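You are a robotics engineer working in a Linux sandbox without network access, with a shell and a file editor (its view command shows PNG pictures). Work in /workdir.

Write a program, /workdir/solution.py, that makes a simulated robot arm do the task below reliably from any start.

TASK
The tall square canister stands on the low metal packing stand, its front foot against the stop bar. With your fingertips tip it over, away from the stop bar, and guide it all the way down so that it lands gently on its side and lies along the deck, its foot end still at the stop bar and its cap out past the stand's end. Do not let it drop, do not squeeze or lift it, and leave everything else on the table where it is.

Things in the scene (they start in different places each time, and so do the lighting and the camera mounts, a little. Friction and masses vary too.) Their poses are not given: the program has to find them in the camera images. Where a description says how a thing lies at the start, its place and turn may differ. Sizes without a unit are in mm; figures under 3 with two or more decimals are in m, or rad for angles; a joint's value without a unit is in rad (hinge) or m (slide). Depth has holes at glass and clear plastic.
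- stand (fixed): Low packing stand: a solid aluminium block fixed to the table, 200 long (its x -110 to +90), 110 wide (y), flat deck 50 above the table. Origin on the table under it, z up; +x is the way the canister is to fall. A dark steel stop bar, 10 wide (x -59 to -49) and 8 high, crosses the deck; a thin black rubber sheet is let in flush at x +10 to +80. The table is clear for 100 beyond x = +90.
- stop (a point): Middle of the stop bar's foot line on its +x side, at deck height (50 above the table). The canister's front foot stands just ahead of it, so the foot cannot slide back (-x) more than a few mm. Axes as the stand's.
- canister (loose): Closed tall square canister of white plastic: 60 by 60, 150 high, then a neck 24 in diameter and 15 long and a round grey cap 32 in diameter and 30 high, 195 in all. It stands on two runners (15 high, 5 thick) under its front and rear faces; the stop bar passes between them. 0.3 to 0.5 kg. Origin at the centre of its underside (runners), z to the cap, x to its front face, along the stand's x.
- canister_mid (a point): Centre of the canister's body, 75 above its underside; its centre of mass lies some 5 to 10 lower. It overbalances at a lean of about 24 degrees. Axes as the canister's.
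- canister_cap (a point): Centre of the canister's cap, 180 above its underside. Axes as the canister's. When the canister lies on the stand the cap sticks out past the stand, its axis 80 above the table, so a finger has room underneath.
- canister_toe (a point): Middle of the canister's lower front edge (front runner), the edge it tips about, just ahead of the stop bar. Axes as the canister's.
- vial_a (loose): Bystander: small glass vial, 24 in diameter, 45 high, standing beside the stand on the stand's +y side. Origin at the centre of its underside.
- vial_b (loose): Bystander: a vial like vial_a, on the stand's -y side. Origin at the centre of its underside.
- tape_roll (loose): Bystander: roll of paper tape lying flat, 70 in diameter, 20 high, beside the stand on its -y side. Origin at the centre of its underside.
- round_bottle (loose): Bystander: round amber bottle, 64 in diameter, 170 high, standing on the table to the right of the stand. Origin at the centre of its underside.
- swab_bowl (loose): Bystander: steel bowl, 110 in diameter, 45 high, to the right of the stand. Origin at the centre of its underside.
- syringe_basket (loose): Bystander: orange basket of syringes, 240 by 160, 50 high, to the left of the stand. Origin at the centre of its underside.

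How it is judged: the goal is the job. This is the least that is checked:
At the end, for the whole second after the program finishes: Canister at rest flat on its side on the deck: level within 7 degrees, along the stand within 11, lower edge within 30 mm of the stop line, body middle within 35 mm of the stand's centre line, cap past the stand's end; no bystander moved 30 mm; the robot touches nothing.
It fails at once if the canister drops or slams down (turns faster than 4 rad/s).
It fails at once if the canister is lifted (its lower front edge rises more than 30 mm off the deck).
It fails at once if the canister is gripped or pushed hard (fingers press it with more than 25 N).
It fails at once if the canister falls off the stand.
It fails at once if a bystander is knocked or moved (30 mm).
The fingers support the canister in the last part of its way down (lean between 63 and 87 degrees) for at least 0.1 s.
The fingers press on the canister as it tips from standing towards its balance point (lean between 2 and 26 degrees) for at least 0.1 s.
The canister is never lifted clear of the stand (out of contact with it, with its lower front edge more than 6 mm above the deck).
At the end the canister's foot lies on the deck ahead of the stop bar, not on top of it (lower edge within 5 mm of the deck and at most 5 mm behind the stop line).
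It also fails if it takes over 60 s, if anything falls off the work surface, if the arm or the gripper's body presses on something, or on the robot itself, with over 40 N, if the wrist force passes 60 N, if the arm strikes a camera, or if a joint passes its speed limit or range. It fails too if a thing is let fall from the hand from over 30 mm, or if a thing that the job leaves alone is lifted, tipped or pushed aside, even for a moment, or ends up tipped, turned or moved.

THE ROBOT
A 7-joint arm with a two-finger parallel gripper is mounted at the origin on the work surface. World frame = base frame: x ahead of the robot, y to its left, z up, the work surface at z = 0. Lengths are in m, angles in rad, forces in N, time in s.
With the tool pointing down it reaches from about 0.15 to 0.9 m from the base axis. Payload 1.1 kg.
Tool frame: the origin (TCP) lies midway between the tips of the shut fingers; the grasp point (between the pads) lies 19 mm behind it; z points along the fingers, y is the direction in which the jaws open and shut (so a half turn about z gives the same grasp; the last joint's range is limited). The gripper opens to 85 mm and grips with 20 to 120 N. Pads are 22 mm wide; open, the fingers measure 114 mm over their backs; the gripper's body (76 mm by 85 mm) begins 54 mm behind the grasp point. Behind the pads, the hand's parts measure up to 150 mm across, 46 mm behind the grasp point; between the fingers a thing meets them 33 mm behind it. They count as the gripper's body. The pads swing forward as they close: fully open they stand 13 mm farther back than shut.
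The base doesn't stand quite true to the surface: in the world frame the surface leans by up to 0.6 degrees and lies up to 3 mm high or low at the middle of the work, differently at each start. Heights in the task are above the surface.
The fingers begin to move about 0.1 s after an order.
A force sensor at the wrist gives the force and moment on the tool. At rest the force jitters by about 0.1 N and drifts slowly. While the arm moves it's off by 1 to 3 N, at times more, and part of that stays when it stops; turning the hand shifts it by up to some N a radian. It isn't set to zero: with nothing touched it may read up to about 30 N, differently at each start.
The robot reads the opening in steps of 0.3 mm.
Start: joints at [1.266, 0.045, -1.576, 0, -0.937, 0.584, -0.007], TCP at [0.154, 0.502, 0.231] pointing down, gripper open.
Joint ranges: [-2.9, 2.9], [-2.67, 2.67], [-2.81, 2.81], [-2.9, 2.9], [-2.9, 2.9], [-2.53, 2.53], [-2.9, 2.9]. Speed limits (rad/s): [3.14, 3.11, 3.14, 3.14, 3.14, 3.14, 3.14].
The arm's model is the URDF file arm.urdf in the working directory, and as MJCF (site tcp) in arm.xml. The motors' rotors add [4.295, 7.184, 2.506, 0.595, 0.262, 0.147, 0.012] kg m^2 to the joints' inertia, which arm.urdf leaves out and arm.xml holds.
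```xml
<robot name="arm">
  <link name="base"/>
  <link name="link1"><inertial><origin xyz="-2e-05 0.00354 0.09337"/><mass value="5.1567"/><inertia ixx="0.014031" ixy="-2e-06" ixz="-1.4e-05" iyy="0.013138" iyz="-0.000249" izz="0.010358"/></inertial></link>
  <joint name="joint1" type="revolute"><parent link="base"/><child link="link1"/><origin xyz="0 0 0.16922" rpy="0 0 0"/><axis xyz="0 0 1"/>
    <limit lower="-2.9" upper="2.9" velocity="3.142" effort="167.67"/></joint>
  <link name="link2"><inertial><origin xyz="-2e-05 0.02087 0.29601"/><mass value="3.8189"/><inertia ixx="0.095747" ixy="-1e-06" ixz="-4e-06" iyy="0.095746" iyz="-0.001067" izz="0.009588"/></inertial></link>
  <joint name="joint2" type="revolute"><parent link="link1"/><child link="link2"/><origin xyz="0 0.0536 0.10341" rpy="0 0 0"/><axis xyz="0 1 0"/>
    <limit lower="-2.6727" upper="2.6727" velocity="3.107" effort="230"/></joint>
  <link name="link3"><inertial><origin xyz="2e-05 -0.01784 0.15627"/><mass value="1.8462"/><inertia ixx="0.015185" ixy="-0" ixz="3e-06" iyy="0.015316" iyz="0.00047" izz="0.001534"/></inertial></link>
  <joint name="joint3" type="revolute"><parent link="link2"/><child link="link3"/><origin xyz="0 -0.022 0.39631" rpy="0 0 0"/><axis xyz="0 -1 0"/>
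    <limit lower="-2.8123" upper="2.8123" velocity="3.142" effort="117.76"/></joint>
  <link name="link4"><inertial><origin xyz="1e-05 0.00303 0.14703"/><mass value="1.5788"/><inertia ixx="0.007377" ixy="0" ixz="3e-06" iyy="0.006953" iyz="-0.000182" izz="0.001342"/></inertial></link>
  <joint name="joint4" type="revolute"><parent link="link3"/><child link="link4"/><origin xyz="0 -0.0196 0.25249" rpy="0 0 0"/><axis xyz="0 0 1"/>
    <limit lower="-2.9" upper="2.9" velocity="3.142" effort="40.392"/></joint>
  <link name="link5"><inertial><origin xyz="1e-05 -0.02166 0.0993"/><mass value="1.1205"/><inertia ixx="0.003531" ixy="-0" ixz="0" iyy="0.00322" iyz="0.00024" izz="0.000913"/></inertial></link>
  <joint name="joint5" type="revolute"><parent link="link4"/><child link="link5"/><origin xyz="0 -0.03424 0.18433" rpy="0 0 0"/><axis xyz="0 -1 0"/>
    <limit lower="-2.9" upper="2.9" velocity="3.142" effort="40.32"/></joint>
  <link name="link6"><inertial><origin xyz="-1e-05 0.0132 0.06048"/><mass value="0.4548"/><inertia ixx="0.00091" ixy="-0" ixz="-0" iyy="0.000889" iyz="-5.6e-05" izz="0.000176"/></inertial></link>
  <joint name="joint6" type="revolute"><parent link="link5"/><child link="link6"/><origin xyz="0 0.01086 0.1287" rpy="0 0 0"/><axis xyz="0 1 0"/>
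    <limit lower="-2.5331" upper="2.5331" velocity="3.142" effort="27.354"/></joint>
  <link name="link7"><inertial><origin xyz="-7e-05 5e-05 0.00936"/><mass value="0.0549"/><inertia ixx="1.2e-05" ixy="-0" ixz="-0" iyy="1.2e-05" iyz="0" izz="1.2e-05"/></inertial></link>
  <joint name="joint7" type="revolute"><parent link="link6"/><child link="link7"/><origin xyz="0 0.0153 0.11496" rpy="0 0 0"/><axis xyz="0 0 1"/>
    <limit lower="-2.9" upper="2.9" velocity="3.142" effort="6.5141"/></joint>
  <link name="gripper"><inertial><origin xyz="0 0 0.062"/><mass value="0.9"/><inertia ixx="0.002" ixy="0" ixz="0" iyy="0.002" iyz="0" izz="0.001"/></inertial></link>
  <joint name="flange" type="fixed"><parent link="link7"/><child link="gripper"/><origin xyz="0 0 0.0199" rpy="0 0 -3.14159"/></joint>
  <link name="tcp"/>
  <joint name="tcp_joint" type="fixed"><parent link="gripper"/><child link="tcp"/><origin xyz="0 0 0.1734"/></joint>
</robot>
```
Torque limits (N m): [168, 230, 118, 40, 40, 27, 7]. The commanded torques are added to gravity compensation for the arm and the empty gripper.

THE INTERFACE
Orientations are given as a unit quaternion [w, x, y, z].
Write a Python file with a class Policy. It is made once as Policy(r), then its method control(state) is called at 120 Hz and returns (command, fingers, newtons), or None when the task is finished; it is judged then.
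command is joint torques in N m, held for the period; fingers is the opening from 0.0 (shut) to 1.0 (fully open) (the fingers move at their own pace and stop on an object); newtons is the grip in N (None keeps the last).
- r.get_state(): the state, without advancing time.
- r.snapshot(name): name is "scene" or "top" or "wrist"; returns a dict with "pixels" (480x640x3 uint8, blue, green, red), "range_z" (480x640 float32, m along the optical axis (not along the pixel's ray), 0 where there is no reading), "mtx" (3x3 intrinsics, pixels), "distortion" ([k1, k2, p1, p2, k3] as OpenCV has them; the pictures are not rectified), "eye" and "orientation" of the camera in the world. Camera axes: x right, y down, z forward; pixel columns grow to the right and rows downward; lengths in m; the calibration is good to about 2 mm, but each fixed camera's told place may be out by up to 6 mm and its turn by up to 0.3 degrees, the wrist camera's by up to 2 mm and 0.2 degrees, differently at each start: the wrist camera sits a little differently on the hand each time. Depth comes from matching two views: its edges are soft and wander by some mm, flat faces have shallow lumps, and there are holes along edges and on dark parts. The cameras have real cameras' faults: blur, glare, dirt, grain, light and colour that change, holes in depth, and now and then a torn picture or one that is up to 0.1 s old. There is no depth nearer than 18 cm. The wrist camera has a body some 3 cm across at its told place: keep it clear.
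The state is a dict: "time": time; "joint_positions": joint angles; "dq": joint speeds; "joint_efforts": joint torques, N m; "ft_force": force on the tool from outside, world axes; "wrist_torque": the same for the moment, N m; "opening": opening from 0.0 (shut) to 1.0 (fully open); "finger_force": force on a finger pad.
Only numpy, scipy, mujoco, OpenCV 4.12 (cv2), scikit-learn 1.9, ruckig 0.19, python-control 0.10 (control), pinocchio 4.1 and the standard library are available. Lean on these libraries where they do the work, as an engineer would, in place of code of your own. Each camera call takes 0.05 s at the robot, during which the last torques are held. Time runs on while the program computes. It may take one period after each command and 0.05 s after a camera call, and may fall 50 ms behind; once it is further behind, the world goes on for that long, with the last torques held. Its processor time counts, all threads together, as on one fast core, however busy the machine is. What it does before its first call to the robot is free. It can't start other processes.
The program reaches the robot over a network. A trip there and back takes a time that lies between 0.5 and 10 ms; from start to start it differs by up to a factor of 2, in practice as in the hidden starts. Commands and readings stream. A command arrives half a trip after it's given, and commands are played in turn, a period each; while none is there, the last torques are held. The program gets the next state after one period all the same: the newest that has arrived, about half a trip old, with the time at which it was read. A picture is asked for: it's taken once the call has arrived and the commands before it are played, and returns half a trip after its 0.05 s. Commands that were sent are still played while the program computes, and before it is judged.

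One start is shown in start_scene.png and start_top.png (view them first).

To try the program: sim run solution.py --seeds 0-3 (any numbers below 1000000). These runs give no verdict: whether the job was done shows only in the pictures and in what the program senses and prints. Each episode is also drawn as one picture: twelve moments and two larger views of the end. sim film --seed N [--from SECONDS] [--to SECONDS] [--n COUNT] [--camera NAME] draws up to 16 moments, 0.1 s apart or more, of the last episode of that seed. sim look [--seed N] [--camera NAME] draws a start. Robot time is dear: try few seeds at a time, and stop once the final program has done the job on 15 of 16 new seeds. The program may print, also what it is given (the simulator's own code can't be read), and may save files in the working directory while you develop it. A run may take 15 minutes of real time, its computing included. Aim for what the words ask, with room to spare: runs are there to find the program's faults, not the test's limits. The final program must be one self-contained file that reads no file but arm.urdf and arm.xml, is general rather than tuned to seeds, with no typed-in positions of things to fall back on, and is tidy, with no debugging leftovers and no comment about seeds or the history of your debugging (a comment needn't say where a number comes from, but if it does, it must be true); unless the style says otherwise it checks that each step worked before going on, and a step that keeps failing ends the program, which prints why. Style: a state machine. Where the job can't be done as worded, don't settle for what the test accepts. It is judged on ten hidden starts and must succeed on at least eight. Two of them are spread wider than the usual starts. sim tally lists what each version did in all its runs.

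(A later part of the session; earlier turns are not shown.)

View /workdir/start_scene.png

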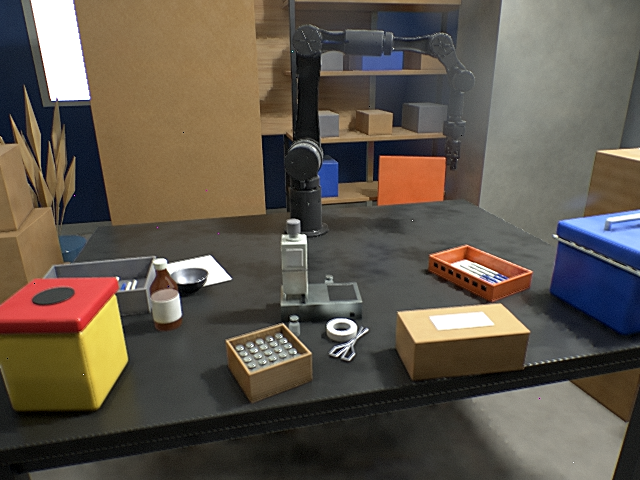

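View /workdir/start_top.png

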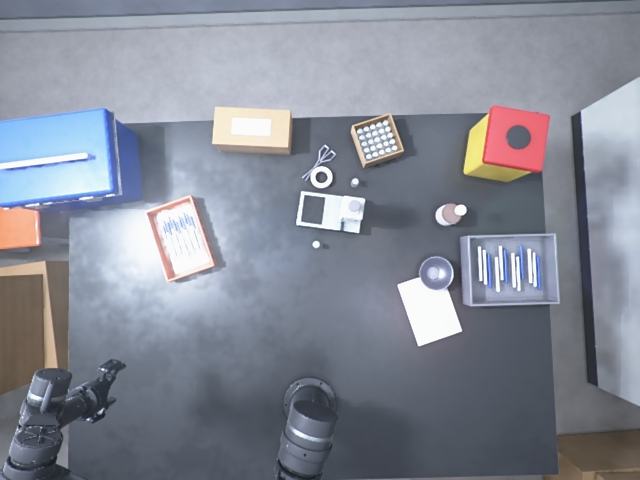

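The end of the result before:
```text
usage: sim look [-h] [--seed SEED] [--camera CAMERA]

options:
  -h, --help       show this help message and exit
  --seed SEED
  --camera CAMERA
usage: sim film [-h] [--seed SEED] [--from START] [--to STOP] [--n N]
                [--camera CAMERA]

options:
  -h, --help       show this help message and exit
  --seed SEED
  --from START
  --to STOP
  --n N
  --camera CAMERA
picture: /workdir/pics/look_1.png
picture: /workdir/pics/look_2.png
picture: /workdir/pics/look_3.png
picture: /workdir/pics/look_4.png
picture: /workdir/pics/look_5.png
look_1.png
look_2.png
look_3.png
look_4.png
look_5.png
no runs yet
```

```bash
cd /workdir; python -c "
import cv2,numpy as np
im=[cv2.imread(f'pics/look_{i}.png') for i in range(1,6)]
print([i.shape for i in im])
im=[cv2.resize(i,(640,480)) for i in im]
cv2.imwrite('pics/m.png',np.vstack([np.hstack(im[:2]),np.hstack(im[2:4])]))"
```

View /workdir/pics/m.png

```text
[(480, 640, 3), (480, 640, 3), (480, 640, 3), (480, 640, 3), (480, 640, 3)]
```

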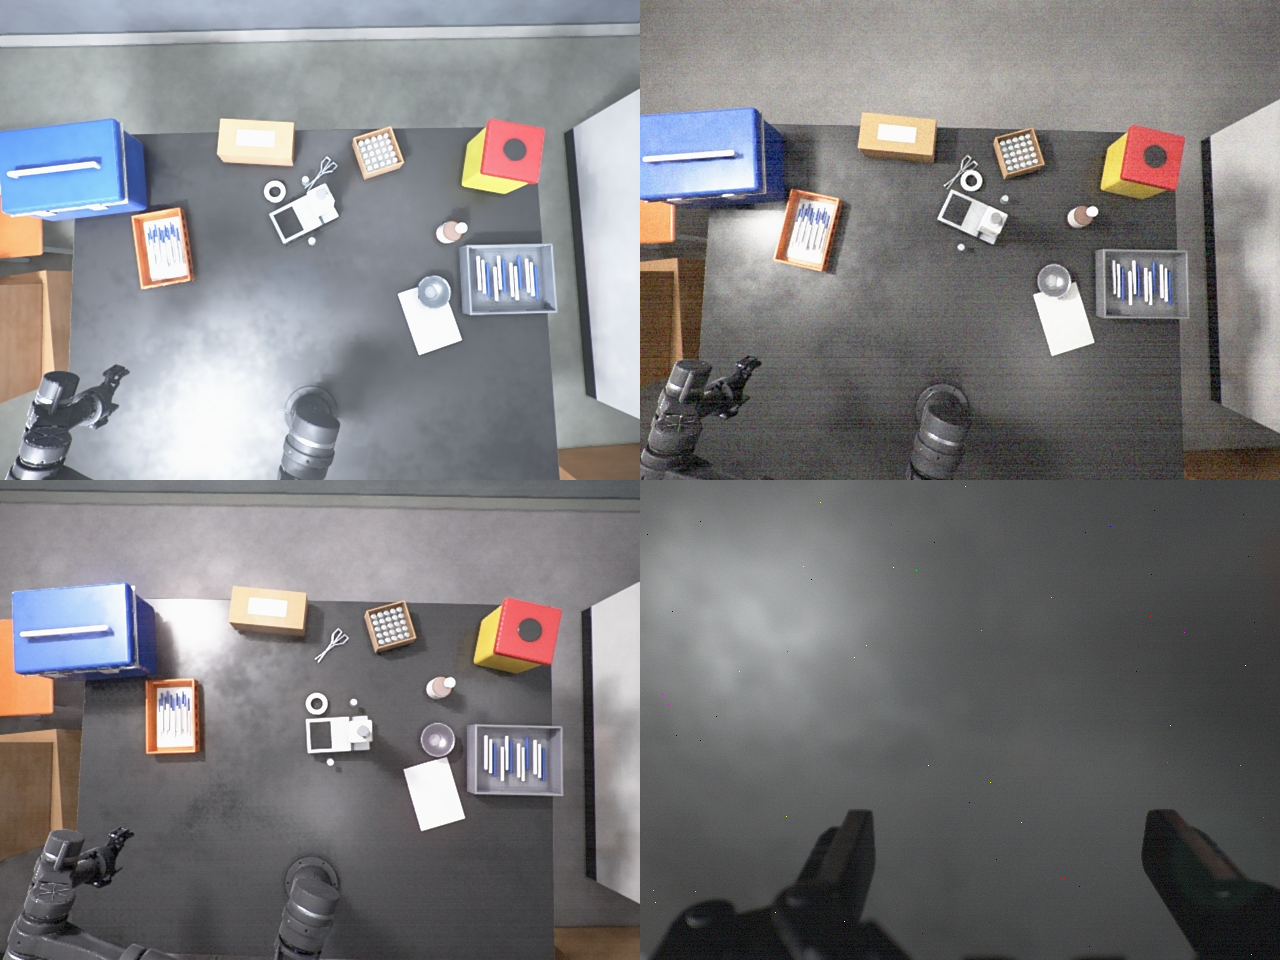

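```bash
cd /workdir; mkdir -p data; cat > grab.py <<'E'
import numpy as np, pickle, os
class Policy:
    def __init__(s,r):
        s.r=r; s.d={n:r.snapshot(n) for n in('top','scene','wrist')}; s.d['st']=r.get_state(); s.log=[]
        s.q0=np.array(s.d['st']['joint_positions'])
    def control(s,st):
        s.log.append(st)
        if len(s.log)>130:
            s.d['log']=s.log
            k=int(abs(s.d['top']['eye'][0])*1e6)
            pickle.dump(s.d,open(f'data/g_{k}.pkl','wb')); print(k); return None
        return np.array([100,100,80,20,20,10,2])*(s.q0-st['joint_positions'])-np.array([10,10,8,2,2,1,.1])*st['dq'],0.43,20
E
sim run grab.py --seeds 0-3; python -c "
import pickle,glob,numpy as np
np.set_printoptions(precision=4,suppress=True,linewidth=160)
for f in glob.glob('data/g_*'):
    d=pickle.load(open(f,'rb'));print(f)
    for n in('top','scene','wrist'):print(n,{k:np.array(v).ravel() for k,v in d[n].items() if k not in('pixels','range_z')})
print(d['st'])
print(np.array([[s['time'],s['opening'],s['finger_force'],*s['ft_force'],*s['dq']] for s in d['log'][::6]]))
"
```

```text
seed 0: ran (2.57 s)
  peaks (forces smoothed over 0.04 s; joint_speed as a share of its limit): {'wrist_N': 0.1, 'joint_speed': 0.0}
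  printed:
    454329
seed 1: ran (2.57 s)
  peaks (forces smoothed over 0.04 s; joint_speed as a share of its limit): {'wrist_N': 0.11, 'joint_speed': 0.0}
  printed:
    447441
seed 2: ran (2.57 s)
  peaks (forces smoothed over 0.04 s; joint_speed as a share of its limit): {'wrist_N': 0.11, 'joint_speed': 0.0}
  printed:
    445720
seed 3: ran (2.57 s)
  peaks (forces smoothed over 0.04 s; joint_speed as a share of its limit): {'wrist_N': 0.11, 'joint_speed': 0.0}
  printed:
    448029
seed 0 drawn, picture: /workdir/pics/film_4_0.png
seed 1 drawn, picture: /workdir/pics/film_4_1.png
seed 2 drawn, picture: /workdir/pics/film_4_2.png
seed 3 drawn, picture: /workdir/pics/film_4_3.png
4 run
data/g_447441.pkl
top {'mtx': array([391.58,   0.  , 319.92,   0.  , 391.13, 238.51,   0.  ,   0.  ,   1.  ]), 'distortion': array([-0.0539,  0.0591, -0.0008,  0.0007, -0.0192]), 'eye': array([ 0.4474, -0.0331,  1.309 ]), 'orientation': array([ 0.0314, -0.6992,  0.7135, -0.0307])}
scene {'mtx': array([461.06  ,   0.    , 322.1   ,   0.    , 460.9133, 239.1867,   0.    ,   0.    ,   1.    ]), 'distortion': array([ 0.0076, -0.0499, -0.0001, -0.0005,  0.0331]), 'eye': array([ 1.6402, -0.3334,  0.5458]), 'orientation': array([-0.4603,  0.65  ,  0.4958, -0.3462])}
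wrist {'mtx': array([462.7 ,   0.  , 318.3 ,   0.  , 462.66, 241.79,   0.  ,   0.  ,   1.  ]), 'distortion': array([ 0.009 , -0.0568,  0.0005, -0.0011,  0.0379]), 'eye': array([0.1602, 0.5814, 0.3718]), 'orientation': array([ 0.1531,  0.977 , -0.1466, -0.0229])}
data/g_454329.pkl
top {'mtx': array([391.58,   0.  , 319.92,   0.  , 391.13, 238.51,   0.  ,   0.  ,   1.  ]), 'distortion': array([-0.0539,  0.0591, -0.0008,  0.0007, -0.0192]), 'eye': array([ 0.4543, -0.0515,  1.2898]), 'orientation': array([ 0.0316, -0.7038,  0.7091, -0.0294])}
scene {'mtx': array([461.06  ,   0.    , 322.1   ,   0.    , 460.9133, 239.1867,   0.    ,   0.    ,   1.    ]), 'distortion': array([ 0.0076, -0.0499, -0.0001, -0.0005,  0.0331]), 'eye': array([ 1.6329, -0.3156,  0.5941]), 'orientation': array([-0.447 ,  0.6507,  0.5099, -0.3418])}
wrist {'mtx': array([462.7 ,   0.  , 318.3 ,   0.  , 462.66, 241.79,   0.  ,   0.  ,   1.  ]), 'distortion': array([ 0.009 , -0.0568,  0.0005, -0.0011,  0.0379]), 'eye': array([0.1602, 0.5814, 0.3718]), 'orientation': array([ 0.1531,  0.977 , -0.1466, -0.0229])}
data/g_448029.pkl
top {'mtx': array([391.58,   0.  , 319.92,   0.  , 391.13, 238.51,   0.  ,   0.  ,   1.  ]), 'distortion': array([-0.0539,  0.0591, -0.0008,  0.0007, -0.0192]), 'eye': array([ 0.448 , -0.0374,  1.3112]), 'orientation': array([-0.0295,  0.7148, -0.6984,  0.021 ])}
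scene {'mtx': array([461.06  ,   0.    , 322.1   ,   0.    , 460.9133, 239.1867,   0.    ,   0.    ,   1.    ]), 'distortion': array([ 0.0076, -0.0499, -0.0001, -0.0005,  0.0331]), 'eye': array([ 1.6456, -0.3233,  0.588 ]), 'orientation': array([-0.4409,  0.6544,  0.5089, -0.3441])}
wrist {'mtx': array([462.7 ,   0.  , 318.3 ,   0.  , 462.66, 241.79,   0.  ,   0.  ,   1.  ]), 'distortion': array([ 0.009 , -0.0568,  0.0005, -0.0011,  0.0379]), 'eye': array([0.1602, 0.5814, 0.3718]), 'orientation': array([ 0.1531,  0.977 , -0.1466, -0.0229])}
data/g_445720.pkl
top {'mtx': array([391.58,   0.  , 319.92,   0.  , 391.13, 238.51,   0.  ,   0.  ,   1.  ]), 'distortion': array([-0.0539,  0.0591, -0.0008,  0.0007, -0.0192]), 'eye': array([ 0.4457, -0.026 ,  1.3129]), 'orientation': array([-0.0265,  0.7117, -0.7008,  0.0395])}
scene {'mtx': array([461.06  ,   0.    , 322.1   ,   0.    , 460.9133, 239.1867,   0.    ,   0.    ,   1.    ]), 'distortion': array([ 0.0076, -0.0499, -0.0001, -0.0005,  0.0331]), 'eye': array([ 1.6511, -0.3102,  0.5784]), 'orientation': array([-0.44  ,  0.6521,  0.5064, -0.3532])}
wrist {'mtx': array([462.7 ,   0.  , 318.3 ,   0.  , 462.66, 241.79,   0.  ,   0.  ,   1.  ]), 'distortion': array([ 0.009 , -0.0568,  0.0005, -0.0011,  0.0379]), 'eye': array([0.1602, 0.5814, 0.3718]), 'orientation': array([ 0.1531,  0.977 , -0.1466, -0.0229])}
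{'time': 0.175, 'joint_positions': array([ 1.2655,  0.0452, -1.5765,  0.0001, -0.9369,  0.5844, -0.0075]), 'dq': array([ 0.0013,  0.0013,  0.0016,  0.0001, -0.0017,  0.0005,  0.0002]), 'joint_efforts': array([ -0.034 , -23.1688,  21.4288,  -0.7349,   1.5325,   0.0211,  -0.0463]), 'ft_force': array([ -0.7102,  -6.7893, -25.9991]), 'wrist_torque': array([ 0.2031,  0.3646, -0.0939]), 'finger_force': 0.0, 'opening': 1.001662763466042}
[[  0.175    1.0017   0.      -0.7102  -6.7893 -25.9991   0.0013   0.0013   0.0016   0.0001  -0.0017   0.0005   0.0002]
 [  0.225    1.0017   0.      -0.7547  -6.7215 -26.0636   0.0016  -0.0002   0.0015   0.0002   0.0006  -0.0004   0.0008]
 [  0.275    1.0017   0.      -0.7709  -6.7191 -25.9796   0.0007   0.0008   0.0013   0.0013   0.0007  -0.0002  -0.0022]
 [  0.325    0.9495   0.      -0.6811  -6.6824 -26.1256  -0.0003  -0.0001   0.       0.0005   0.0012   0.0006  -0.0015]
 [  0.375    0.8713   0.      -0.6605  -6.7166 -26.1816  -0.0007   0.0012   0.0011   0.0009   0.0008   0.001   -0.0001]
 [  0.425    0.7894   0.      -0.7357  -6.7584 -26.0756  -0.002    0.0007  -0.0007  -0.001    0.0002  -0.0024   0.001 ]
 [  0.475    0.7075   0.      -0.6384  -6.6698 -26.0284  -0.0014  -0.0002   0.0009  -0.0006   0.0012  -0.0004   0.0001]
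 [  0.525    0.6181   0.      -0.7303  -6.7886 -26.0561   0.0003   0.0003   0.0008  -0.0001   0.0007  -0.0006   0.0014]
 [  0.575    0.5288   0.      -0.6952  -6.6797 -25.997    0.0009   0.0016  -0.0008  -0.0005   0.0006   0.0005   0.0006]
 [  0.625    0.4431   0.      -0.6878  -6.7074 -26.166   -0.0007  -0.0003   0.      -0.0009  -0.0005  -0.0001   0.0015]
 [  0.675    0.4319   0.      -0.6999  -6.6674 -26.1004  -0.0002  -0.       0.0007   0.0013  -0.0008   0.0013  -0.0011]
 [  0.725    0.4282   0.      -0.7361  -6.775  -26.0913   0.0011  -0.0006  -0.002    0.0021   0.0014   0.0005  -0.0001]
 [  0.775    0.4282   0.      -0.6944  -6.7607 -26.003   -0.002   -0.0007  -0.0007   0.       0.0014  -0.0008  -0.0004]
 [  0.825    0.4282   0.      -0.5828  -6.6818 -26.0638   0.0006   0.0003  -0.0008   0.0022  -0.0003   0.0012   0.0012]
 [  0.875    0.4282   0.      -0.5747  -6.7197 -26.0671   0.0006   0.0029  -0.0006   0.0003  -0.0003   0.0001  -0.0011]
 [  0.925    0.4282   0.      -0.7653  -6.7015 -26.0285   0.0003  -0.0005  -0.001   -0.0009  -0.0013   0.0025  -0.0013]
 [  0.975    0.4282   0.      -0.6673  -6.6986 -26.0025  -0.0019   0.0006  -0.0012   0.0001   0.0007  -0.001   -0.0011]
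 [  1.025    0.4282   0.      -0.6939  -6.7006 -26.0071  -0.0011   0.0001  -0.0001   0.0008  -0.0007  -0.0036  -0.0003]
 [  1.075    0.4282   0.      -0.6458  -6.8052 -25.9836  -0.0002  -0.0018  -0.0003   0.0005   0.0001   0.0006  -0.0012]
 [  1.125    0.4282   0.      -0.7183  -6.7255 -26.0693  -0.0018   0.0016  -0.0004  -0.0007  -0.0027   0.0002  -0.    ]
 [  1.175    0.4282   0.      -0.7348  -6.7475 -26.0972   0.001    0.0014  -0.      -0.0003  -0.0018  -0.0005   0.001 ]
 [  1.225    0.4282   0.      -0.7209  -6.7092 -26.0502  -0.0016  -0.0006   0.0012   0.0025  -0.0002   0.0008   0.0009]]
```

```bash
cd /workdir; cat > dv.py <<'E'
import pickle,glob,numpy as np,cv2,mujoco
from scipy.spatial.transform import Rotation as Ro
np.set_printoptions(precision=4,suppress=True,linewidth=160)
def cloud(s):
    v,u=np.mgrid[:480,:640]
    n=cv2.undistortPoints(np.stack([u,v],-1).reshape(-1,1,2).astype(np.float32),np.array(s['mtx']),np.array(s['distortion'])).reshape(480,640,2)
    z=s['range_z'][...,None]
    P=np.concatenate([n*z,z],-1)@Ro.from_quat(s['orientation'],scalar_first=True).as_matrix().T+s['eye']
    P[z[...,0]==0]=np.nan
    return P
def col(z,a,b):
    c=cv2.applyColorMap(np.uint8(np.clip(np.nan_to_num((z-a)/(b-a)),0,1)*255),cv2.COLORMAP_TURBO);c[np.isnan(z)]=0;return c
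E
python -c "
from dv import *
rows=[]
for f in sorted(glob.glob('data/g_*')):
    d=pickle.load(open(f,'rb'));r=[]
    for n,sl in(('top',np.s_[160:300,250:400]),('scene',np.s_[200:340,240:390])):
        P=cloud(d[n]);r+=[d[n]['pixels'][sl],col(P[...,2],-.02,.27)[sl]]
    rows.append(np.hstack(r))
cv2.imwrite('pics/m.png',cv2.resize(np.vstack(rows),None,fx=2.3,fy=2.3,interpolation=0))
m=mujoco.MjModel.from_xml_path('arm.xml');D=mujoco.MjData(m);D.qpos[:]=d['st']['joint_positions'];mujoco.mj_forward(m,D)
R=D.site_xmat[0].reshape(3,3);print(R,R.T@(d['wrist']['eye']-D.site_xpos[0]),R.T@Ro.from_quat(d['wrist']['orientation'],scalar_first=True).as_matrix())
"
```

View /workdir/pics/m.png

```text
[[ 0.2934  0.956  -0.0005]
 [ 0.956  -0.2934 -0.0013]
 [-0.0014 -0.0001 -1.    ]] [ 0.078  -0.0174 -0.1413] [[-0.0001 -0.9525 -0.3045]
 [ 1.     -0.0002  0.0002]
 [-0.0002 -0.3045  0.9525]]
```

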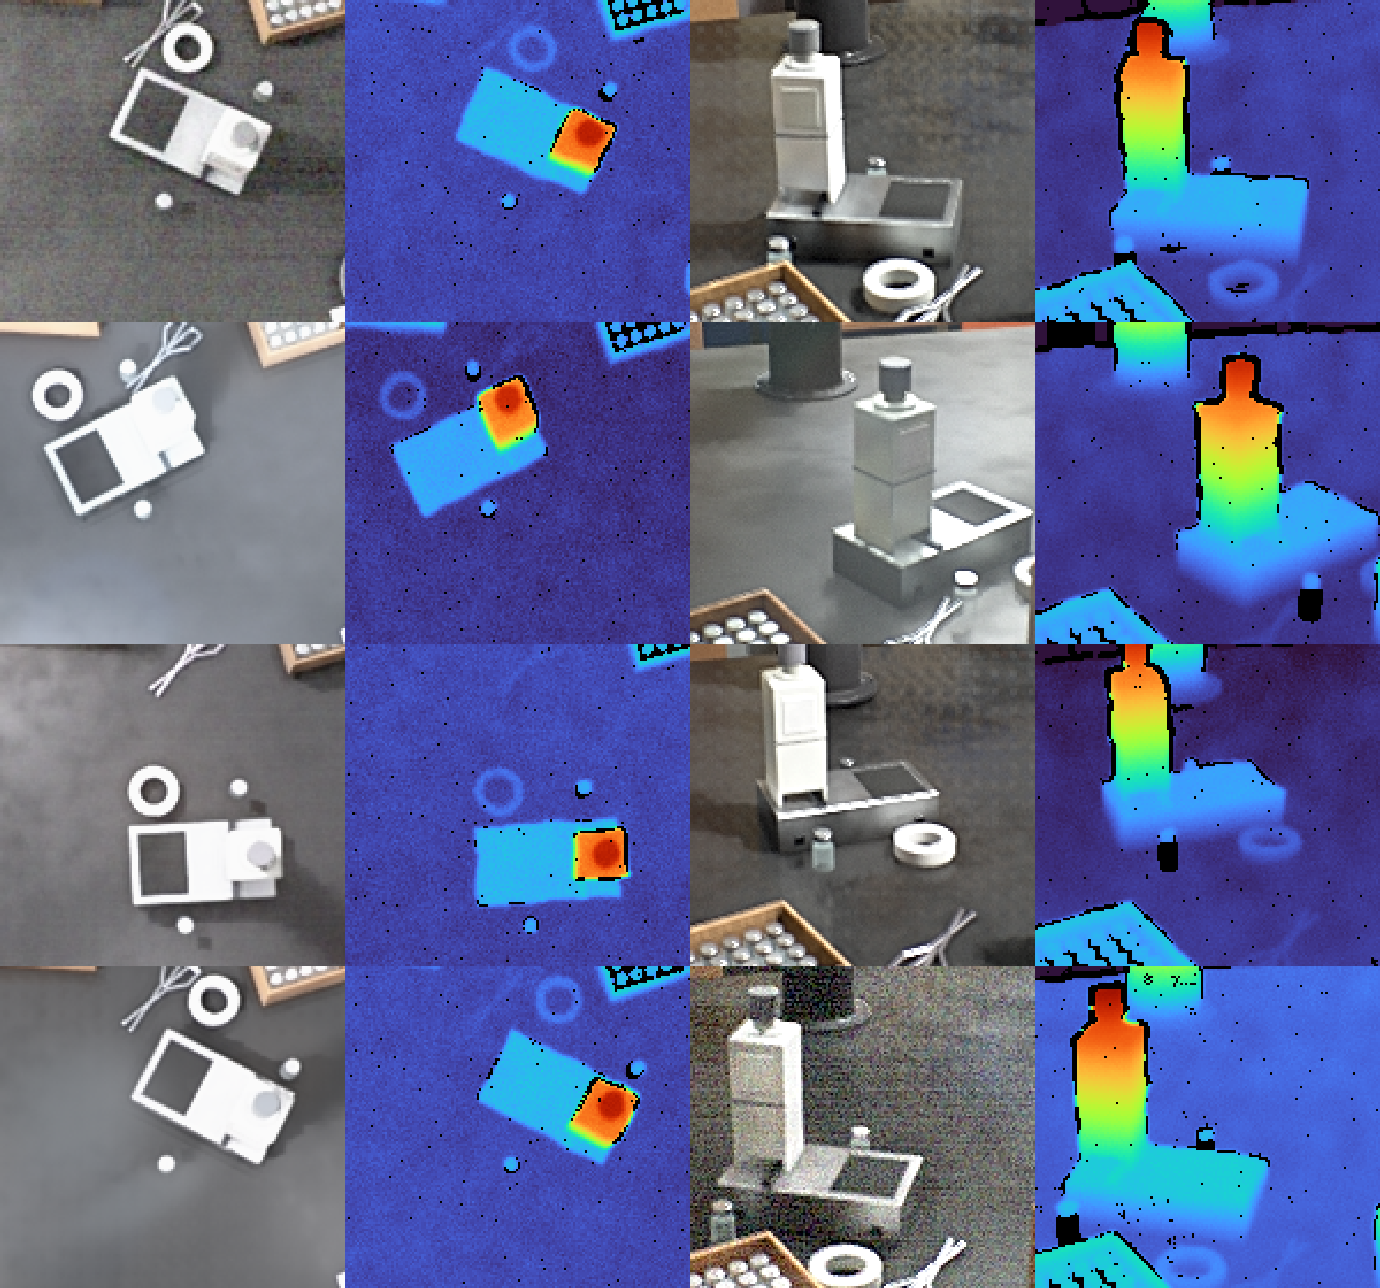

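```bash
cd /workdir; cat > solution.py <<'E'
"""Tip the canister over on its stand and lay it down gently.

The fingers straddle the cap without ever closing on it. The rear finger pushes
the canister over its balance point, the front finger then carries the cap down
along its arc about the toe. Lengths are in m, angles in rad.
"""
from dataclasses import dataclass

import cv2
import mujoco
import numpy as np
from scipy import ndimage
from scipy.spatial.transform import Rotation

DT = 1 / 120

# Stand and canister.
DECK_HEIGHT = 0.050
DECK_WIDTH = 0.110
DECK_LENGTH = 0.200
STOP_TO_END = 0.139          # stop line to the stand's far end
RUNNER = 0.005
BODY_WIDTH = 0.060
BODY_HEIGHT = 0.150
CAP_WIDTH = 0.032
CAP_TOP = 0.195

# Hand.
FULL_GAP = 0.085
PAD_SETBACK = 0.013          # of the fully open pads
GRIP = 20.0

# Manoeuvre.
ENTRY_GAP = 0.056            # while the fingers come down beside the cap
CAGE_GAP = 0.037             # while the canister passes its balance point
EXIT_GAP = 0.084             # lets the rear finger clear the lying body
OVERLAP = 0.018              # how far the fingertips reach past the cap's top
CHECK_LEAN = np.radians(12)  # short of the balance point: can still be undone
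CAUGHT_LEAN = np.radians(36)
NEAR_LEAN = np.radians(84)
FREE_LEAN = np.radians(92.5)  # past level, so that the finger drops clear
HAND_LAG = np.radians(28)    # the hand turns this much less, to stay off the table
VIEW_DISTANCE = 0.23         # wrist camera above the cap
FORCE_LIMIT = 15.0           # N at the wrist; the job itself needs about 2
TRIES = 3


class StepFailed(Exception):
    """A step cannot be completed; the message says why."""


def ease(s):
    """Minimum-jerk ramp from 0 to 1."""
    s = min(max(s, 0.0), 1.0)
    return s ** 3 * (10 - 15 * s + 6 * s * s)


def ramp(x, start, end):
    """Smooth step from 0 at start to 1 at end."""
    s = min(max((x - start) / (end - start), 0.0), 1.0)
    return s * s * (3 - 2 * s)


def turn(axis, angle):
    return Rotation.from_euler(axis, angle).as_matrix()


@dataclass
class Pose:
    p: np.ndarray
    R: np.ndarray

    def __matmul__(self, other):
        return Pose(self.p + self.R @ other.p, self.R @ other.R)

    def local(self, points):
        return (points - self.p) @ self.R

    def shifted(self, x=0.0, y=0.0, z=0.0):
        """This pose moved along its own axes."""
        return Pose(self.p + self.R @ [x, y, z], self.R)

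    def towards(self, other, s):
        swing = Rotation.from_matrix(self.R.T @ other.R).as_rotvec()
        return Pose(self.p + s * (other.p - self.p),
                    self.R @ Rotation.from_rotvec(s * swing).as_matrix())


# ---------------------------------------------------------------- geometry
# The "toe" frame has the stand's axes and its origin on the deck, in the
# middle of the edge that the canister tips about.

HAND_DOWN = np.array([[0.0, -1, 0], [-1, 0, 0], [0, 0, -1]])  # jaws along the stand


def tipping_pose(lean):
    """Tool pose in the toe frame, and finger gap, for a lean of the canister."""
    caged = ENTRY_GAP + (CAGE_GAP - ENTRY_GAP) * ramp(lean, 0.0, CHECK_LEAN)
    gap = caged + (EXIT_GAP - CAGE_GAP) * ramp(lean, CAUGHT_LEAN, np.radians(72))
    play = (caged - CAP_WIDTH) / 2 * (1 - ramp(lean, CAUGHT_LEAN, np.radians(50)))
    hand = turn("y", lean - HAND_LAG * ramp(lean, CAUGHT_LEAN, FREE_LEAN))
    front_rim = turn("y", lean) @ [(CAP_WIDTH - BODY_WIDTH) / 2, 0, CAP_TOP]
    setback = PAD_SETBACK * (gap / FULL_GAP) ** 2.7  # the pads swing on an arc
    tcp = front_rim + hand @ [play - gap / 2, 0, -OVERLAP - setback]
    return Pose(tcp, hand @ HAND_DOWN), gap


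# -------------------------------------------------------------- perception

def point_cloud(shot, step):
    """World points of every step-th pixel that has a depth reading."""
    depth = shot["range_z"][::step, ::step]
    rows, cols = np.nonzero(depth > 0)
    if len(rows) < 1000:
        raise StepFailed("the picture has hardly any depth")
    pixels = np.stack([cols, rows], -1).astype(np.float32)[:, None] * step
    rays = cv2.undistortPoints(pixels, np.asarray(shot["mtx"]),
                               np.asarray(shot["distortion"]))[:, 0]
    points = np.c_[rays, np.ones(len(rays))] * depth[rows, cols, None]
    R = Rotation.from_quat(shot["orientation"], scalar_first=True).as_matrix()
    return points @ R.T + shot["eye"]


def table_frame(points):
    """A frame whose xy plane is the work surface as this camera sees it."""
    low = points[(np.abs(points[:, 2]) < 0.04) & (np.hypot(*points[:, :2].T) < 0.9)][::5]
    if len(low) < 200:
        raise StepFailed("the table is not in view")
    A = np.c_[low[:, :2], np.ones(len(low))]
    plane = np.array([0, 0, np.median(low[:, 2])])
    for band in (0.015, 0.008, 0.005, 0.004):
        on = np.abs(A @ plane - low[:, 2]) < band
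        plane = np.linalg.lstsq(A[on], low[on, 2], rcond=None)[0]
    return Pose(np.array([0, 0, plane[2]]),
                Rotation.from_rotvec([plane[1], -plane[0], 0]).as_matrix())


def clusters(points, cell):
    """Split points into groups that are connected when seen from above."""
    if not len(points):
        return []
    index = ((points[:, :2] - points[:, :2].min(0)) / cell).astype(int)
    grid = np.zeros(index.max(0) + 1, bool)
    grid[tuple(index.T)] = True
    labels, count = ndimage.label(grid, np.ones((3, 3)))
    label = labels[tuple(index.T)]
    return [points[label == k] for k in range(1, count + 1)]


def within(points, x, y, z):
    """The points inside a box given by three (low, high) ranges."""
    low, high = np.transpose([x, y, z])
    return points[np.all((points > low) & (points < high), axis=1)]


def locate_toe(points):
    """Rough toe frame: a cap at the right height with a deck running out from it."""
    table = table_frame(points)
    points = table.local(points[np.hypot(*points[:, :2].T) < 1.0])
    top = DECK_HEIGHT + CAP_TOP
    reach = BODY_WIDTH / 2 + STOP_TO_END - RUNNER
    yaws = np.radians(np.arange(0, 360, 2))
    best_score, best = 0.75, None
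    for cap in clusters(points[points[:, 2] > top - 0.022], 0.01):
        if len(cap) < 6 or np.ptp(cap, axis=0).max() > BODY_WIDTH:
            continue
        centre = np.r_[cap[:, :2].mean(0), DECK_HEIGHT]
        near = within(points - centre, (-0.2, 0.2), (-0.2, 0.2), (-0.1, 0.3))
        x = near[:, :2] @ [np.cos(yaws), np.sin(yaws)]
        y = near[:, :2] @ [-np.sin(yaws), np.cos(yaws)]
        inside = (x > 0.05) & (x < reach) & (np.abs(y) < DECK_WIDTH / 2)
        score = inside[np.abs(near[:, 2]) < 0.012].sum(0) / (inside.sum(0) + 10)
        if score.max() > best_score:
            best_score, best = score.max(), Pose(centre, turn("z", yaws[score.argmax()]))
    if best is None:
        raise StepFailed("no upright canister on a stand is in view")
    return (table @ best).shifted(x=BODY_WIDTH / 2)


def measure_toe(points, rough):
    """Exact toe frame from a close view straight down on the cap."""
    table = table_frame(points)
    heading = table.R.T @ rough.R[:, 0]
    centre = table.local(rough.shifted(x=-BODY_WIDTH / 2).p)
    frame = table @ Pose(np.r_[centre[:2], DECK_HEIGHT],
                         turn("z", np.arctan2(heading[1], heading[0])))
    points = within(frame.local(points), (-0.08, 0.22), (-0.1, 0.1), (-0.02, 0.22))

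    def face(name, height, size):
        layer = points[np.abs(points[:, 2] - height) < 0.01]
        found = max(clusters(layer, 0.002), key=len, default=[])
        if len(found) < 300:
            raise StepFailed(f"the {name} is not in view")
        middle, sides, angle = cv2.minAreaRect(found[:, :2].astype(np.float32))
        if np.abs(np.sort(sides) - size).max() > 0.012:
            raise StepFailed(f"the {name} does not have the size it should")
        return found, np.array(middle), np.radians((angle + 45) % 90 - 45)

    cap, _, _ = face("cap", CAP_TOP, CAP_WIDTH)
    _, shoulder, _ = face("shoulder", BODY_HEIGHT, BODY_WIDTH)
    _, _, yaw = face("deck", 0.0, (DECK_WIDTH, DECK_LENGTH))
    axis = cap[:, :2].mean(0)
    if np.linalg.norm(axis - shoulder) > 0.004:
        raise StepFailed("the cap is not centred over the body")
    foot = np.r_[(axis + shoulder) / 2, np.median(cap[:, 2]) - CAP_TOP]
    return (frame @ Pose(foot, turn("z", yaw))).shifted(x=BODY_WIDTH / 2)


def measure_lean(points, toe):
    """The lean at which the body's outline holds most of what is seen over the deck."""
    seen = within(toe.local(points), (-0.08, 0.15), (-0.045, 0.045), (0.018, 0.16))
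    seen = seen[np.hypot(seen[:, 0], seen[:, 2]) < BODY_HEIGHT - 0.015]
    if len(seen) < 50:
        raise StepFailed("the canister is not in view")
    leans = np.radians(np.arange(-10, 100, 0.5))
    behind_front = seen[:, [0, 2]] @ [-np.cos(leans), np.sin(leans)]
    held = (np.abs(behind_front - BODY_WIDTH / 2) < BODY_WIDTH / 2 + 0.003).mean(0)
    if held.max() < 0.7:
        raise StepFailed("the canister's foot is not where it was")
    return leans[held > held.max() - 0.02].mean()


# --------------------------------------------------------------------- arm

class Arm:
    """Follows a stream of tool poses with inertia-scaled joint PID control."""

    KP, KD, KI = 300.0, 28.0, 1200.0
    TORQUE_LIMIT = np.array([168, 230, 118, 40, 40, 27, 7.0])

    def __init__(self, q):
        self.model = mujoco.MjModel.from_xml_path("arm.xml")
        self.data = mujoco.MjData(self.model)
        self.q = np.array(q, float)
        self.dq = np.zeros(7)
        self.integral = np.zeros(7)
        self.target = self.pose(self.q)

    def pose(self, q):
        self.data.qpos[:] = q
        mujoco.mj_kinematics(self.model, self.data)
        mujoco.mj_comPos(self.model, self.data)
        tcp = self.data.site("tcp")
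        return Pose(tcp.xpos.copy(), tcp.xmat.reshape(3, 3).copy())

    def solve(self, target, q, iterations=2):
        """Joint angles close to q that put the tool at a nearby target."""
        J = np.zeros((6, 7))
        for _ in range(iterations):
            now = self.pose(q)
            mujoco.mj_jacSite(self.model, self.data, J[:3], J[3:], self.model.site("tcp").id)
            error = np.r_[target.p - now.p, Rotation.from_matrix(target.R @ now.R.T).as_rotvec()]
            q = q + J.T @ np.linalg.solve(J @ J.T + 1e-5 * np.eye(6), error)
        return q

    def can_follow(self, poses):
        q = self.q
        for target in poses:
            q = self.solve(target, q, 6)
            if (np.linalg.norm(self.pose(q).p - target.p) > 0.001
                    or np.any(np.abs(q) > self.model.jnt_range[:, 1] - 0.1)):
                return False
        return True

    def torque(self, target, state):
        q = self.solve(target, self.q)
        dq = (q - self.q) / DT
        ddq = np.clip((dq - self.dq) / DT, -8, 8)
        self.target, self.q, self.dq = target, q, dq
        M = np.zeros((7, 7))
        mujoco.mj_forward(self.model, self.data)
        for row, unit in zip(M, np.eye(7)):
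            mujoco.mj_mulM(self.model, self.data, row, unit)
        error = q - 2 * DT * dq - state["joint_positions"]
        self.integral = np.clip(self.integral + M @ error * self.KI * DT,
                                -0.1 * self.TORQUE_LIMIT, 0.1 * self.TORQUE_LIMIT)
        torque = M @ (ddq + self.KP * error + self.KD * (dq - state["dq"])) + self.integral
        return np.clip(torque, -0.5 * self.TORQUE_LIMIT, 0.5 * self.TORQUE_LIMIT)


# ----------------------------------------------------------- state machine

class Policy:
    """Each state is a generator: it yields commands and returns the next state."""

    def __init__(self, r):
        self.robot = r
        self.state = r.get_state()
        self.arm = Arm(self.state["joint_positions"])
        self.gap = FULL_GAP
        self.toe = None
        self.eye = None
        self.machine = self.run()

    def control(self, state):
        self.state = state
        return next(self.machine, None)

    def run(self):
        step = self.locate
        try:
            while step:
                step = yield from step()
        except StepFailed as reason:
            print(f"Stopped in step '{step.__name__}': {reason}.")
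            yield from self.hold(0.3)

    # States.

    def locate(self):
        """Find the stand from above and bring the wrist camera over the cap."""
        self.eye = self.tool().local(np.asarray(self.robot.snapshot("wrist")["eye"]))
        self.toe = yield from self.look("top", 2, locate_toe)
        yield from self.move(self.view_pose(-BODY_WIDTH / 2), 3.5)
        return self.measure

    def measure(self):
        """Measure the canister closely and make sure that the whole arc is in reach."""
        yield from self.settle()
        self.toe = yield from self.look("wrist", 1, measure_toe, self.toe)
        arc = [self.toe @ tipping_pose(lean)[0] for lean in np.linspace(0, FREE_LEAN, 12)]
        if not self.arm.can_follow(arc):
            raise StepFailed("the canister's arc is out of reach")
        return self.straddle

    def straddle(self):
        """Come down with one finger behind the cap and one in front of it."""
        pose, self.gap = tipping_pose(0.0)
        yield from self.move((self.toe @ pose).shifted(z=-0.04), 1.5)
        yield from self.settle()
        yield from self.move(self.toe @ pose, 1.5)
        yield from self.confirm_lean(0.0)
        return self.push

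    def push(self):
        """Start the tip with the rear finger while the front finger closes in."""
        yield from self.swing(0.0, CHECK_LEAN, 2.5)
        yield from self.confirm_lean(CHECK_LEAN)
        return self.overbalance

    def overbalance(self):
        """Pass the balance point, where the cap goes over to the front finger."""
        yield from self.swing(CHECK_LEAN, CAUGHT_LEAN, 4.0)
        yield from self.confirm_lean(CAUGHT_LEAN)
        return self.lower

    def lower(self):
        """Carry the cap down on the front finger, the last degrees at a crawl."""
        yield from self.swing(CAUGHT_LEAN, NEAR_LEAN, 6.0)
        yield from self.swing(NEAR_LEAN, FREE_LEAN, 3.0)
        yield from self.confirm_lean(np.pi / 2)
        return self.withdraw

    def withdraw(self):
        """Draw the finger out from under the cap, then rise clear."""
        yield from self.move(self.arm.target.shifted(z=-0.035), 1.2)
        yield from self.settle()
        clear = self.arm.target
        yield from self.move(Pose(clear.p + [0, 0, 0.12], clear.R), 1.5)
        yield from self.move(self.view_pose(CAP_TOP / 2), 2.5)
        return self.verify

    def verify(self):
        yield from self.confirm_lean(np.pi / 2)
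        return None

    # Building blocks of the states.

    def tool(self):
        return self.arm.pose(self.state["joint_positions"])

    def view_pose(self, x):
        """Tool pose with the wrist camera high over the deck's centre line at x."""
        eye = np.array([x, 0, CAP_TOP + VIEW_DISTANCE])
        return self.toe @ Pose(eye - HAND_DOWN @ self.eye, HAND_DOWN)

    def command(self, target):
        return self.arm.torque(target, self.state), self.gap / FULL_GAP, GRIP

    def hold(self, seconds):
        for _ in range(round(seconds / DT)):
            yield self.command(self.arm.target)

    def follow(self, path, seconds):
        """Run path(s) -> (tool pose, gap) from s = 0 to 1, watching the wrist force."""
        ticks = round(seconds / DT)
        unloaded = force = np.asarray(self.state["ft_force"])
        for tick in range(1, ticks + 1):
            force = force + 0.2 * (self.state["ft_force"] - force)
            if np.linalg.norm(force - unloaded) > FORCE_LIMIT:
                raise StepFailed("the hand met an unexpected force")
            target, self.gap = path(ease(tick / ticks))
            yield self.command(target)

    def move(self, goal, seconds):
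        start = self.arm.target
        yield from self.follow(lambda s: (start.towards(goal, s), self.gap), seconds)

    def swing(self, start, end, seconds):
        def path(s):
            pose, gap = tipping_pose(start + s * (end - start))
            return self.toe @ pose, gap
        yield from self.follow(path, seconds)

    def settle(self):
        """Wait until the arm and the fingers are at rest where they were sent."""
        yield from self.hold(0.2)
        for _ in range(30):
            yield from self.hold(0.1)
            if (np.linalg.norm(self.tool().p - self.arm.target.p) < 0.002
                    and np.abs(self.state["dq"]).max() < 0.02
                    and abs(self.state["opening"] * FULL_GAP - self.gap) < 0.002):
                return
        raise StepFailed("the hand did not come to rest where it was sent")

    def look(self, camera, step, interpret, *args):
        """Interpret a camera's point cloud, with a new picture after each failure."""
        for _ in range(TRIES):
            try:
                result = interpret(point_cloud(self.robot.snapshot(camera), step), *args)
            except StepFailed as reason:
                failure = reason
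                yield from self.hold(0.3)
            else:
                yield from self.hold(0.1)
                return result
        raise StepFailed(f"{failure} ({TRIES} pictures from the {camera} camera)")

    def confirm_lean(self, expected):
        yield from self.settle()
        try:
            lean = yield from self.look("wrist", 2, measure_lean, self.toe)
            print(round(self.state['time'],1), "lean", np.degrees([expected, lean]))
        except StepFailed as e:
            print(e)
E
cat > devtail.py <<'E'

import pickle
_P=Policy
class _R:
    def __init__(s,r): s.r=r; s.shots=[]
    def get_state(s): return s.r.get_state()
    def snapshot(s,n):
        x=s.r.snapshot(n); s.shots.append((n,s.r.get_state()['time'],x)); return x
class Policy(_P):
    def __init__(s,r):
        s.log=[]; super().__init__(_R(r))
    def control(s,st):
        c=super().control(st)
        if c is None or st['time']>STOP:
            k=int([x for x in s.robot.shots if x[0]=='top'][0][2]['eye'][0]*1e6)
            pickle.dump(dict(log=s.log,shots=s.robot.shots,toe=(s.toe.p,s.toe.R) if s.toe else None),open(f'data/r_{k}.pkl','wb')); print('log',k,len(s.robot.shots)); return None
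        s.log.append(dict(st,tau=c[0],gap=s.gap,qr=s.arm.q,dqr=s.arm.dq,p=s.arm.target.p,I=s.arm.integral))
        return c
E
cat > t1.py <<'E'
from dv import *
import solution as S,time
for f in sorted(glob.glob('data/g_*')):
    d=pickle.load(open(f,'rb'));t=time.process_time();P=S.point_cloud(d['top'],2);T=S.locate_toe(P)
    print(T.p,np.degrees(np.arctan2(T.R[1,0],T.R[0,0])),time.process_time()-t)
    L=S.table_frame(P).local(P)
    for c in S.clusters(S.within(L,(.3,1),(0,.7),(.03,.4)),.012):
        if len(c)>100:print('   ',c.min(0),c.max(0),np.median(c[:,2]))
for x in(.38,.5,.64):
  for y in(-.15,.05):
    for yaw in(45,90,135):
        a=S.Arm(d['st']['joint_positions']);T=S.Pose(np.array([x,y,.05]),S.turn('z',np.radians(yaw)))
        v=T@S.Pose(np.array([-.03,0,.425])-S.HAND_DOWN@[.078,-.017,-.141],S.HAND_DOWN);q=a.q;Q=[]
        for p in [a.target.towards(v,s) for s in np.linspace(0,1,50)]+[T@S.tipping_pose(l)[0] for l in np.linspace(0,S.FREE_LEAN,50)]:
            q=a.solve(p,q,5);Q.append(q)
        print(x,y,yaw,Q[50].round(2),q.round(2),a.data.xpos[3:8,2].round(2))
E
OMP_NUM_THREADS=1 python t1.py
```

```text
[ 0.6223 -0.1156  0.0511] 62.00023953613393 0.0581757289999999
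    [0.6639 0.5379 0.0305] [0.9256 0.7    0.2442] 0.21053026244821943
    [0.8288 0.0368 0.0301] [0.9661 0.2853 0.0981] 0.0888984567549031
[ 0.6547 -0.0079  0.0435] 115.99840087531167 0.04184542499999999
    [0.4145 0.39   0.03  ] [0.9234 0.6999 0.2464] 0.2097784749652099
    [0.5497 0.0005 0.031 ] [0.701  0.1233 0.1679] 0.0492089730940144
    [0.8157 0.0476 0.0308] [0.9538 0.299  0.097 ] 0.08902997321170646
[ 0.4928 -0.1119  0.0504] 95.99950883619668 0.04706834999999998
    [0.4159 0.3806 0.0305] [0.6574 0.5625 0.0532] 0.041854276345317416
    [0.6563 0.5285 0.0303] [0.9237 0.6998 0.2441] 0.2108855082870236
    [0.8206 0.0338 0.0301] [0.9669 0.295  0.0981] 0.08963455339551052
[ 0.6125 -0.1462  0.0522] 53.99934198288593 0.04449751200000007
    [0.3691 0.3785 0.03  ] [0.6526 0.6419 0.0517] 0.04043109779756534
    [0.6649 0.5351 0.0309] [0.9354 0.6998 0.246 ] 0.21085870106379528
    [0.8247 0.0394 0.0301] [0.9726 0.2996 0.0977] 0.08922582473151658
0.38 -0.15 45 [-0.46 -0.26 -1.86 -0.   -1.04  0.5   0.33] [ 0.29  0.85 -1.22 -0.52 -1.01  1.08  1.07] [0.53 0.41 0.34 0.22 0.16]
0.38 -0.15 90 [-0.45 -0.2  -1.81  0.   -1.02  0.51 -0.45] [ 0.77  0.43 -1.94 -0.71 -0.97  0.73  1.04] [0.63 0.45 0.33 0.22 0.16]
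0.38 -0.15 135 [-0.41 -0.16 -1.78  0.   -1.01  0.51 -1.2 ] [ 1.43 -0.48 -2.83 -0.81 -0.71  0.94  0.96] [0.62 0.45 0.34 0.22 0.16]
0.38 0.05 45 [ 0.07 -0.36 -1.93 -0.   -1.08  0.5   0.85] [ 0.52  0.99 -0.95 -0.32 -1.    1.28  1.24] [0.49 0.4  0.34 0.22 0.16]
0.38 0.05 90 [ 0.04 -0.3  -1.89  0.   -1.05  0.5   0.04] [ 0.99  0.68 -1.51 -0.56 -1.01  0.92  1.07] [0.58 0.43 0.34 0.22 0.16]
0.38 0.05 135 [ 0.06 -0.25 -1.85  0.   -1.04  0.5  -0.72] [ 1.53  0.23 -2.24 -0.73 -0.92  0.7   1.09] [0.66 0.46 0.33 0.22 0.16]
0.5 -0.15 45 [-0.35  0.01 -1.63  0.   -0.95  0.56  0.43] [ 0.25  1.1  -0.8  -0.61 -0.91  1.3   0.93] [0.45 0.37 0.33 0.22 0.16]
0.5 -0.15 90 [-0.35  0.06 -1.57 -0.   -0.93  0.57 -0.35] [ 0.63  0.6  -1.69 -0.82 -0.95  0.74  0.91] [0.6  0.43 0.33 0.22 0.16]
0.5 -0.15 135 [-0.32  0.11 -1.53 -0.   -0.92  0.58 -1.11] [ 0.93 -0.12 -2.65 -1.19 -0.7   0.59  0.94] [0.67 0.46 0.33 0.22 0.16]
0.5 0.05 45 [ 0.05 -0.06 -1.69 -0.   -0.97  0.54  0.84] [ 0.46  1.27 -0.49 -0.46 -0.84  1.59  1.06] [0.39 0.34 0.32 0.22 0.16]
0.5 0.05 90 [ 0.03 -0.01 -1.64  0.   -0.95  0.56  0.03] [ 0.85  0.83 -1.29 -0.69 -0.96  0.98  0.92] [0.54 0.41 0.33 0.22 0.16]
0.5 0.05 135 [ 0.05  0.04 -1.59  0.   -0.94  0.57 -0.74] [ 1.24  0.3  -2.18 -0.95 -0.88  0.6   0.98] [0.65 0.45 0.33 0.22 0.16]
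0.64 -0.15 45 [-0.28  0.32 -1.29  0.   -0.85  0.68  0.51] [ 0.18  1.6  -0.03 -0.83 -0.28  2.09  0.62] [0.26 0.25 0.26 0.22 0.16]
0.64 -0.15 90 [-0.28  0.37 -1.23 -0.   -0.84  0.71 -0.28] [ 0.51  0.82 -1.33 -0.92 -0.88  0.82  0.74] [0.54 0.4  0.33 0.22 0.16]
0.64 -0.15 135 [-0.26  0.42 -1.17  0.   -0.83  0.73 -1.04] [ 0.63  0.19 -2.38 -1.44 -0.73  0.39  0.93] [0.66 0.45 0.31 0.22 0.16]
0.64 0.05 45 [ 0.04  0.27 -1.35  0.   -0.87  0.66  0.83] [ 0.35  1.88  0.42 -0.72 -0.01  2.64  0.74] [0.33 0.28 0.25 0.23 0.17]
0.64 0.05 90 [ 0.03  0.32 -1.3  -0.   -0.85  0.68  0.03] [ 0.72  1.04 -0.94 -0.82 -0.86  1.1   0.73] [0.47 0.37 0.32 0.22 0.16]
0.64 0.05 135 [ 0.04  0.37 -1.23 -0.   -0.84  0.7  -0.75] [ 0.97  0.44 -2.   -1.14 -0.84  0.51  0.86] [0.63 0.44 0.32 0.22 0.16]
```

```bash
cd /workdir; cat > ed.py <<'E'
s=open('solution.py').read()
def rep(a,b):
    global s
    assert s.count(a)==1,(s.count(a),a)
    s=s.replace(a,b)
def between(a,b,new):
    global s
    i=s.index(a);j=s.index(b,i) if b else len(s)
    s=s[:i]+new+s[j:]
def save(): open('solution.py','w').write(s)
E
cat > e1.py <<'E'
from ed import *
rep("from scipy.spatial.transform","from scipy.spatial import cKDTree\nfrom scipy.spatial.transform")
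rep("VIEW_DISTANCE = ","SWIVELS = np.radians([0, 15, -15, 30, -30, 45, -45])  # in order of preference\nCLEARANCE = 0.03             # wanted between the arm and the other things\nVIEW_DISTANCE = ")
rep('''def tipping_pose(lean):
    """Tool pose in the toe frame, and finger gap, for a lean of the canister."""
''','''def tipping_pose(lean, swivel):
    """Tool pose in the toe frame, and finger gap, for a lean of the canister.

    The swivel turns the hand about the jaw axis, which leaves the contacts as they are.
    """
''')
rep("CAUGHT_LEAN, FREE_LEAN))\n",'CAUGHT_LEAN, FREE_LEAN)) @ turn("x", -swivel)\n')
between("    def can_follow","    def torque",'''    def follow(self, poses):
        """Joint angles along a row of poses, or None if one is not in easy reach."""
        q, row = self.q, []
        for target in poses:
            q = self.solve(target, q, 4)
            if (np.linalg.norm(self.pose(q).p - target.p) > 0.001
                    or np.any(np.abs(q) > self.model.jnt_range[:, 1] - 0.25)
                    or abs(q[2]) < self.MIN_ELBOW_BEND):
                return None
            row.append(q)
        return row

    def spheres(self, q, eye):
        """Centres and radii of spheres around the arm, the hand and its camera."""
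        tool = self.pose(q)
        hand = np.array([[0, 0.055, -0.065], [0, -0.055, -0.065], [0, 0, -0.11], eye])
        joints = self.data.xpos[2:8]
        links = np.linspace(joints[:-1], joints[1:], 6).reshape(-1, 3)
        return (np.r_[tool.p + hand @ tool.R.T, links],
                np.r_[0.022, 0.022, 0.06, 0.03, np.full(len(links), 0.06)])

''')
rep("    TORQUE_LIMIT = np","    MIN_ELBOW_BEND = 0.6\n    TORQUE_LIMIT = np")
rep('''    """Rough toe frame: a cap at the right height with a deck running out from it."""
    table = table_frame(points)
    points = table.local(points[np.hypot(*points[:, :2].T) < 1.0])
''','''    """Rough toe frame: a cap at the right height with a deck running out from it."""
''')
rep('''    return (table @ best).shifted(x=BODY_WIDTH / 2)
''','''    return best.shifted(x=BODY_WIDTH / 2)


def survey(points):
    """From the view from above: the rough toe frame and the points of all other things."""
    points = table_frame(points).local(points[np.hypot(*points[:, :2].T) < 1.2])
    toe = locate_toe(points)
    x, y, _ = toe.local(points).T
    on_stand = (x > -0.09) & (x < STOP_TO_END + 0.02) & (np.abs(y) < DECK_WIDTH / 2 + 0.02)
    return toe, points[(points[:, 2] > 0.015) & ~on_stand]
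''')
between("    def locate(self)","        yield from self.move((self.toe @ pose)",'''    def locate(self):
        """Find the stand, and whatever stands around it, from above."""
        self.eye = self.tool().local(np.asarray(self.robot.snapshot("wrist")["eye"]))
        self.toe, things = yield from self.look("top", 2, survey)
        own_body, _ = self.arm.spheres(self.arm.q, self.eye)
        self.obstacles = cKDTree(things[cKDTree(own_body).query(things)[0] > 0.12])
        return self.plan

    def plan(self):
        """Choose a swivel of the hand that keeps the arc in reach and clear of things."""
        view = self.view_pose(-BODY_WIDTH / 2)
        transit = [self.arm.target.towards(view, s) for s in np.linspace(0, 1, 6)]
        widest = 0.0
        for swivel in SWIVELS:
            arc = [self.toe @ tipping_pose(lean, swivel)[0]
                   for lean in np.linspace(0, FREE_LEAN, 10)]
            row = self.arm.follow(transit + arc + [arc[-1].shifted(z=-DRAW_BACK)])
            if row:
                bodies = [self.arm.spheres(q, self.eye) for q in row[len(transit):]]
                room = min((self.obstacles.query(centres, distance_upper_bound=0.15)[0]
                            - radii).min() for centres, radii in bodies)
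                if room > widest:
                    widest, self.swivel = room, swivel
            if widest >= CLEARANCE:
                break
            yield from self.hold(0.05)
        if self.swivel is None:
            raise StepFailed("the canister's arc is out of reach or blocked")
        print("plan", self.toe.p, np.degrees([np.arctan2(self.toe.R[1,0],self.toe.R[0,0]), self.swivel]), widest)
        return self.measure

    def measure(self):
        """Measure the canister closely, with the wrist camera straight over the cap."""
        yield from self.move(self.view_pose(-BODY_WIDTH / 2), 3.5)
        yield from self.settle()
        self.toe = yield from self.look("wrist", 1, measure_toe, self.toe)
        return self.straddle

    def straddle(self):
        """Come down with one finger behind the cap and one in front of it."""
        pose, self.gap = tipping_pose(0.0, self.swivel)
''')
rep("        self.eye = None\n","        self.eye = None\n        self.obstacles = None\n        self.swivel = None\n")
rep("s * (end - start))\n            return","s * (end - start), self.swivel)\n            return")
rep("z=-0.035","z=-DRAW_BACK")
rep("CHECK_LEAN = ","DRAW_BACK = 0.035            # takes the fingertip out from under the cap\nCHECK_LEAN = ")
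rep('''            lean = yield from self.look("wrist", 2''','''            self.robot.snapshot("wrist")
            yield from self.hold(0.1)
            lean = yield from self.look("scene", 2''')
save()
E
python e1.py; (cat solution.py devtail.py; echo STOP=5.5) > dev.py; sed -i 's/        return self.straddle/        return None/' dev.py; sim run dev.py --seeds 0-2
```

```text
seed 0: ran (2.17 s)
  peaks (forces smoothed over 0.04 s; joint_speed as a share of its limit): {'wrist_N': 0.05, 'joint_speed': 0.0}
  printed:
    Stopped in step 'plan': the canister's arc is out of reach or blocked.
    log 454329 2
seed 1: ran (5.84 s)
  peaks (forces smoothed over 0.04 s; joint_speed as a share of its limit): {'wrist_N': 0.64, 'joint_speed': 0.29}
  printed:
    plan [ 0.65441252 -0.00765827  0.05      ] [114.  15.] 0.00035367468991165385
    log 447441 3
seed 2: ran (2.17 s)
  peaks (forces smoothed over 0.04 s; joint_speed as a share of its limit): {'wrist_N': 0.05, 'joint_speed': 0.0}
  printed:
    Stopped in step 'plan': the canister's arc is out of reach or blocked.
    log 445720 2
seed 0 drawn, picture: /workdir/pics/film_7_0.png
seed 1 drawn, picture: /workdir/pics/film_7_1.png
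seed 2 drawn, picture: /workdir/pics/film_7_2.png
3 run
```

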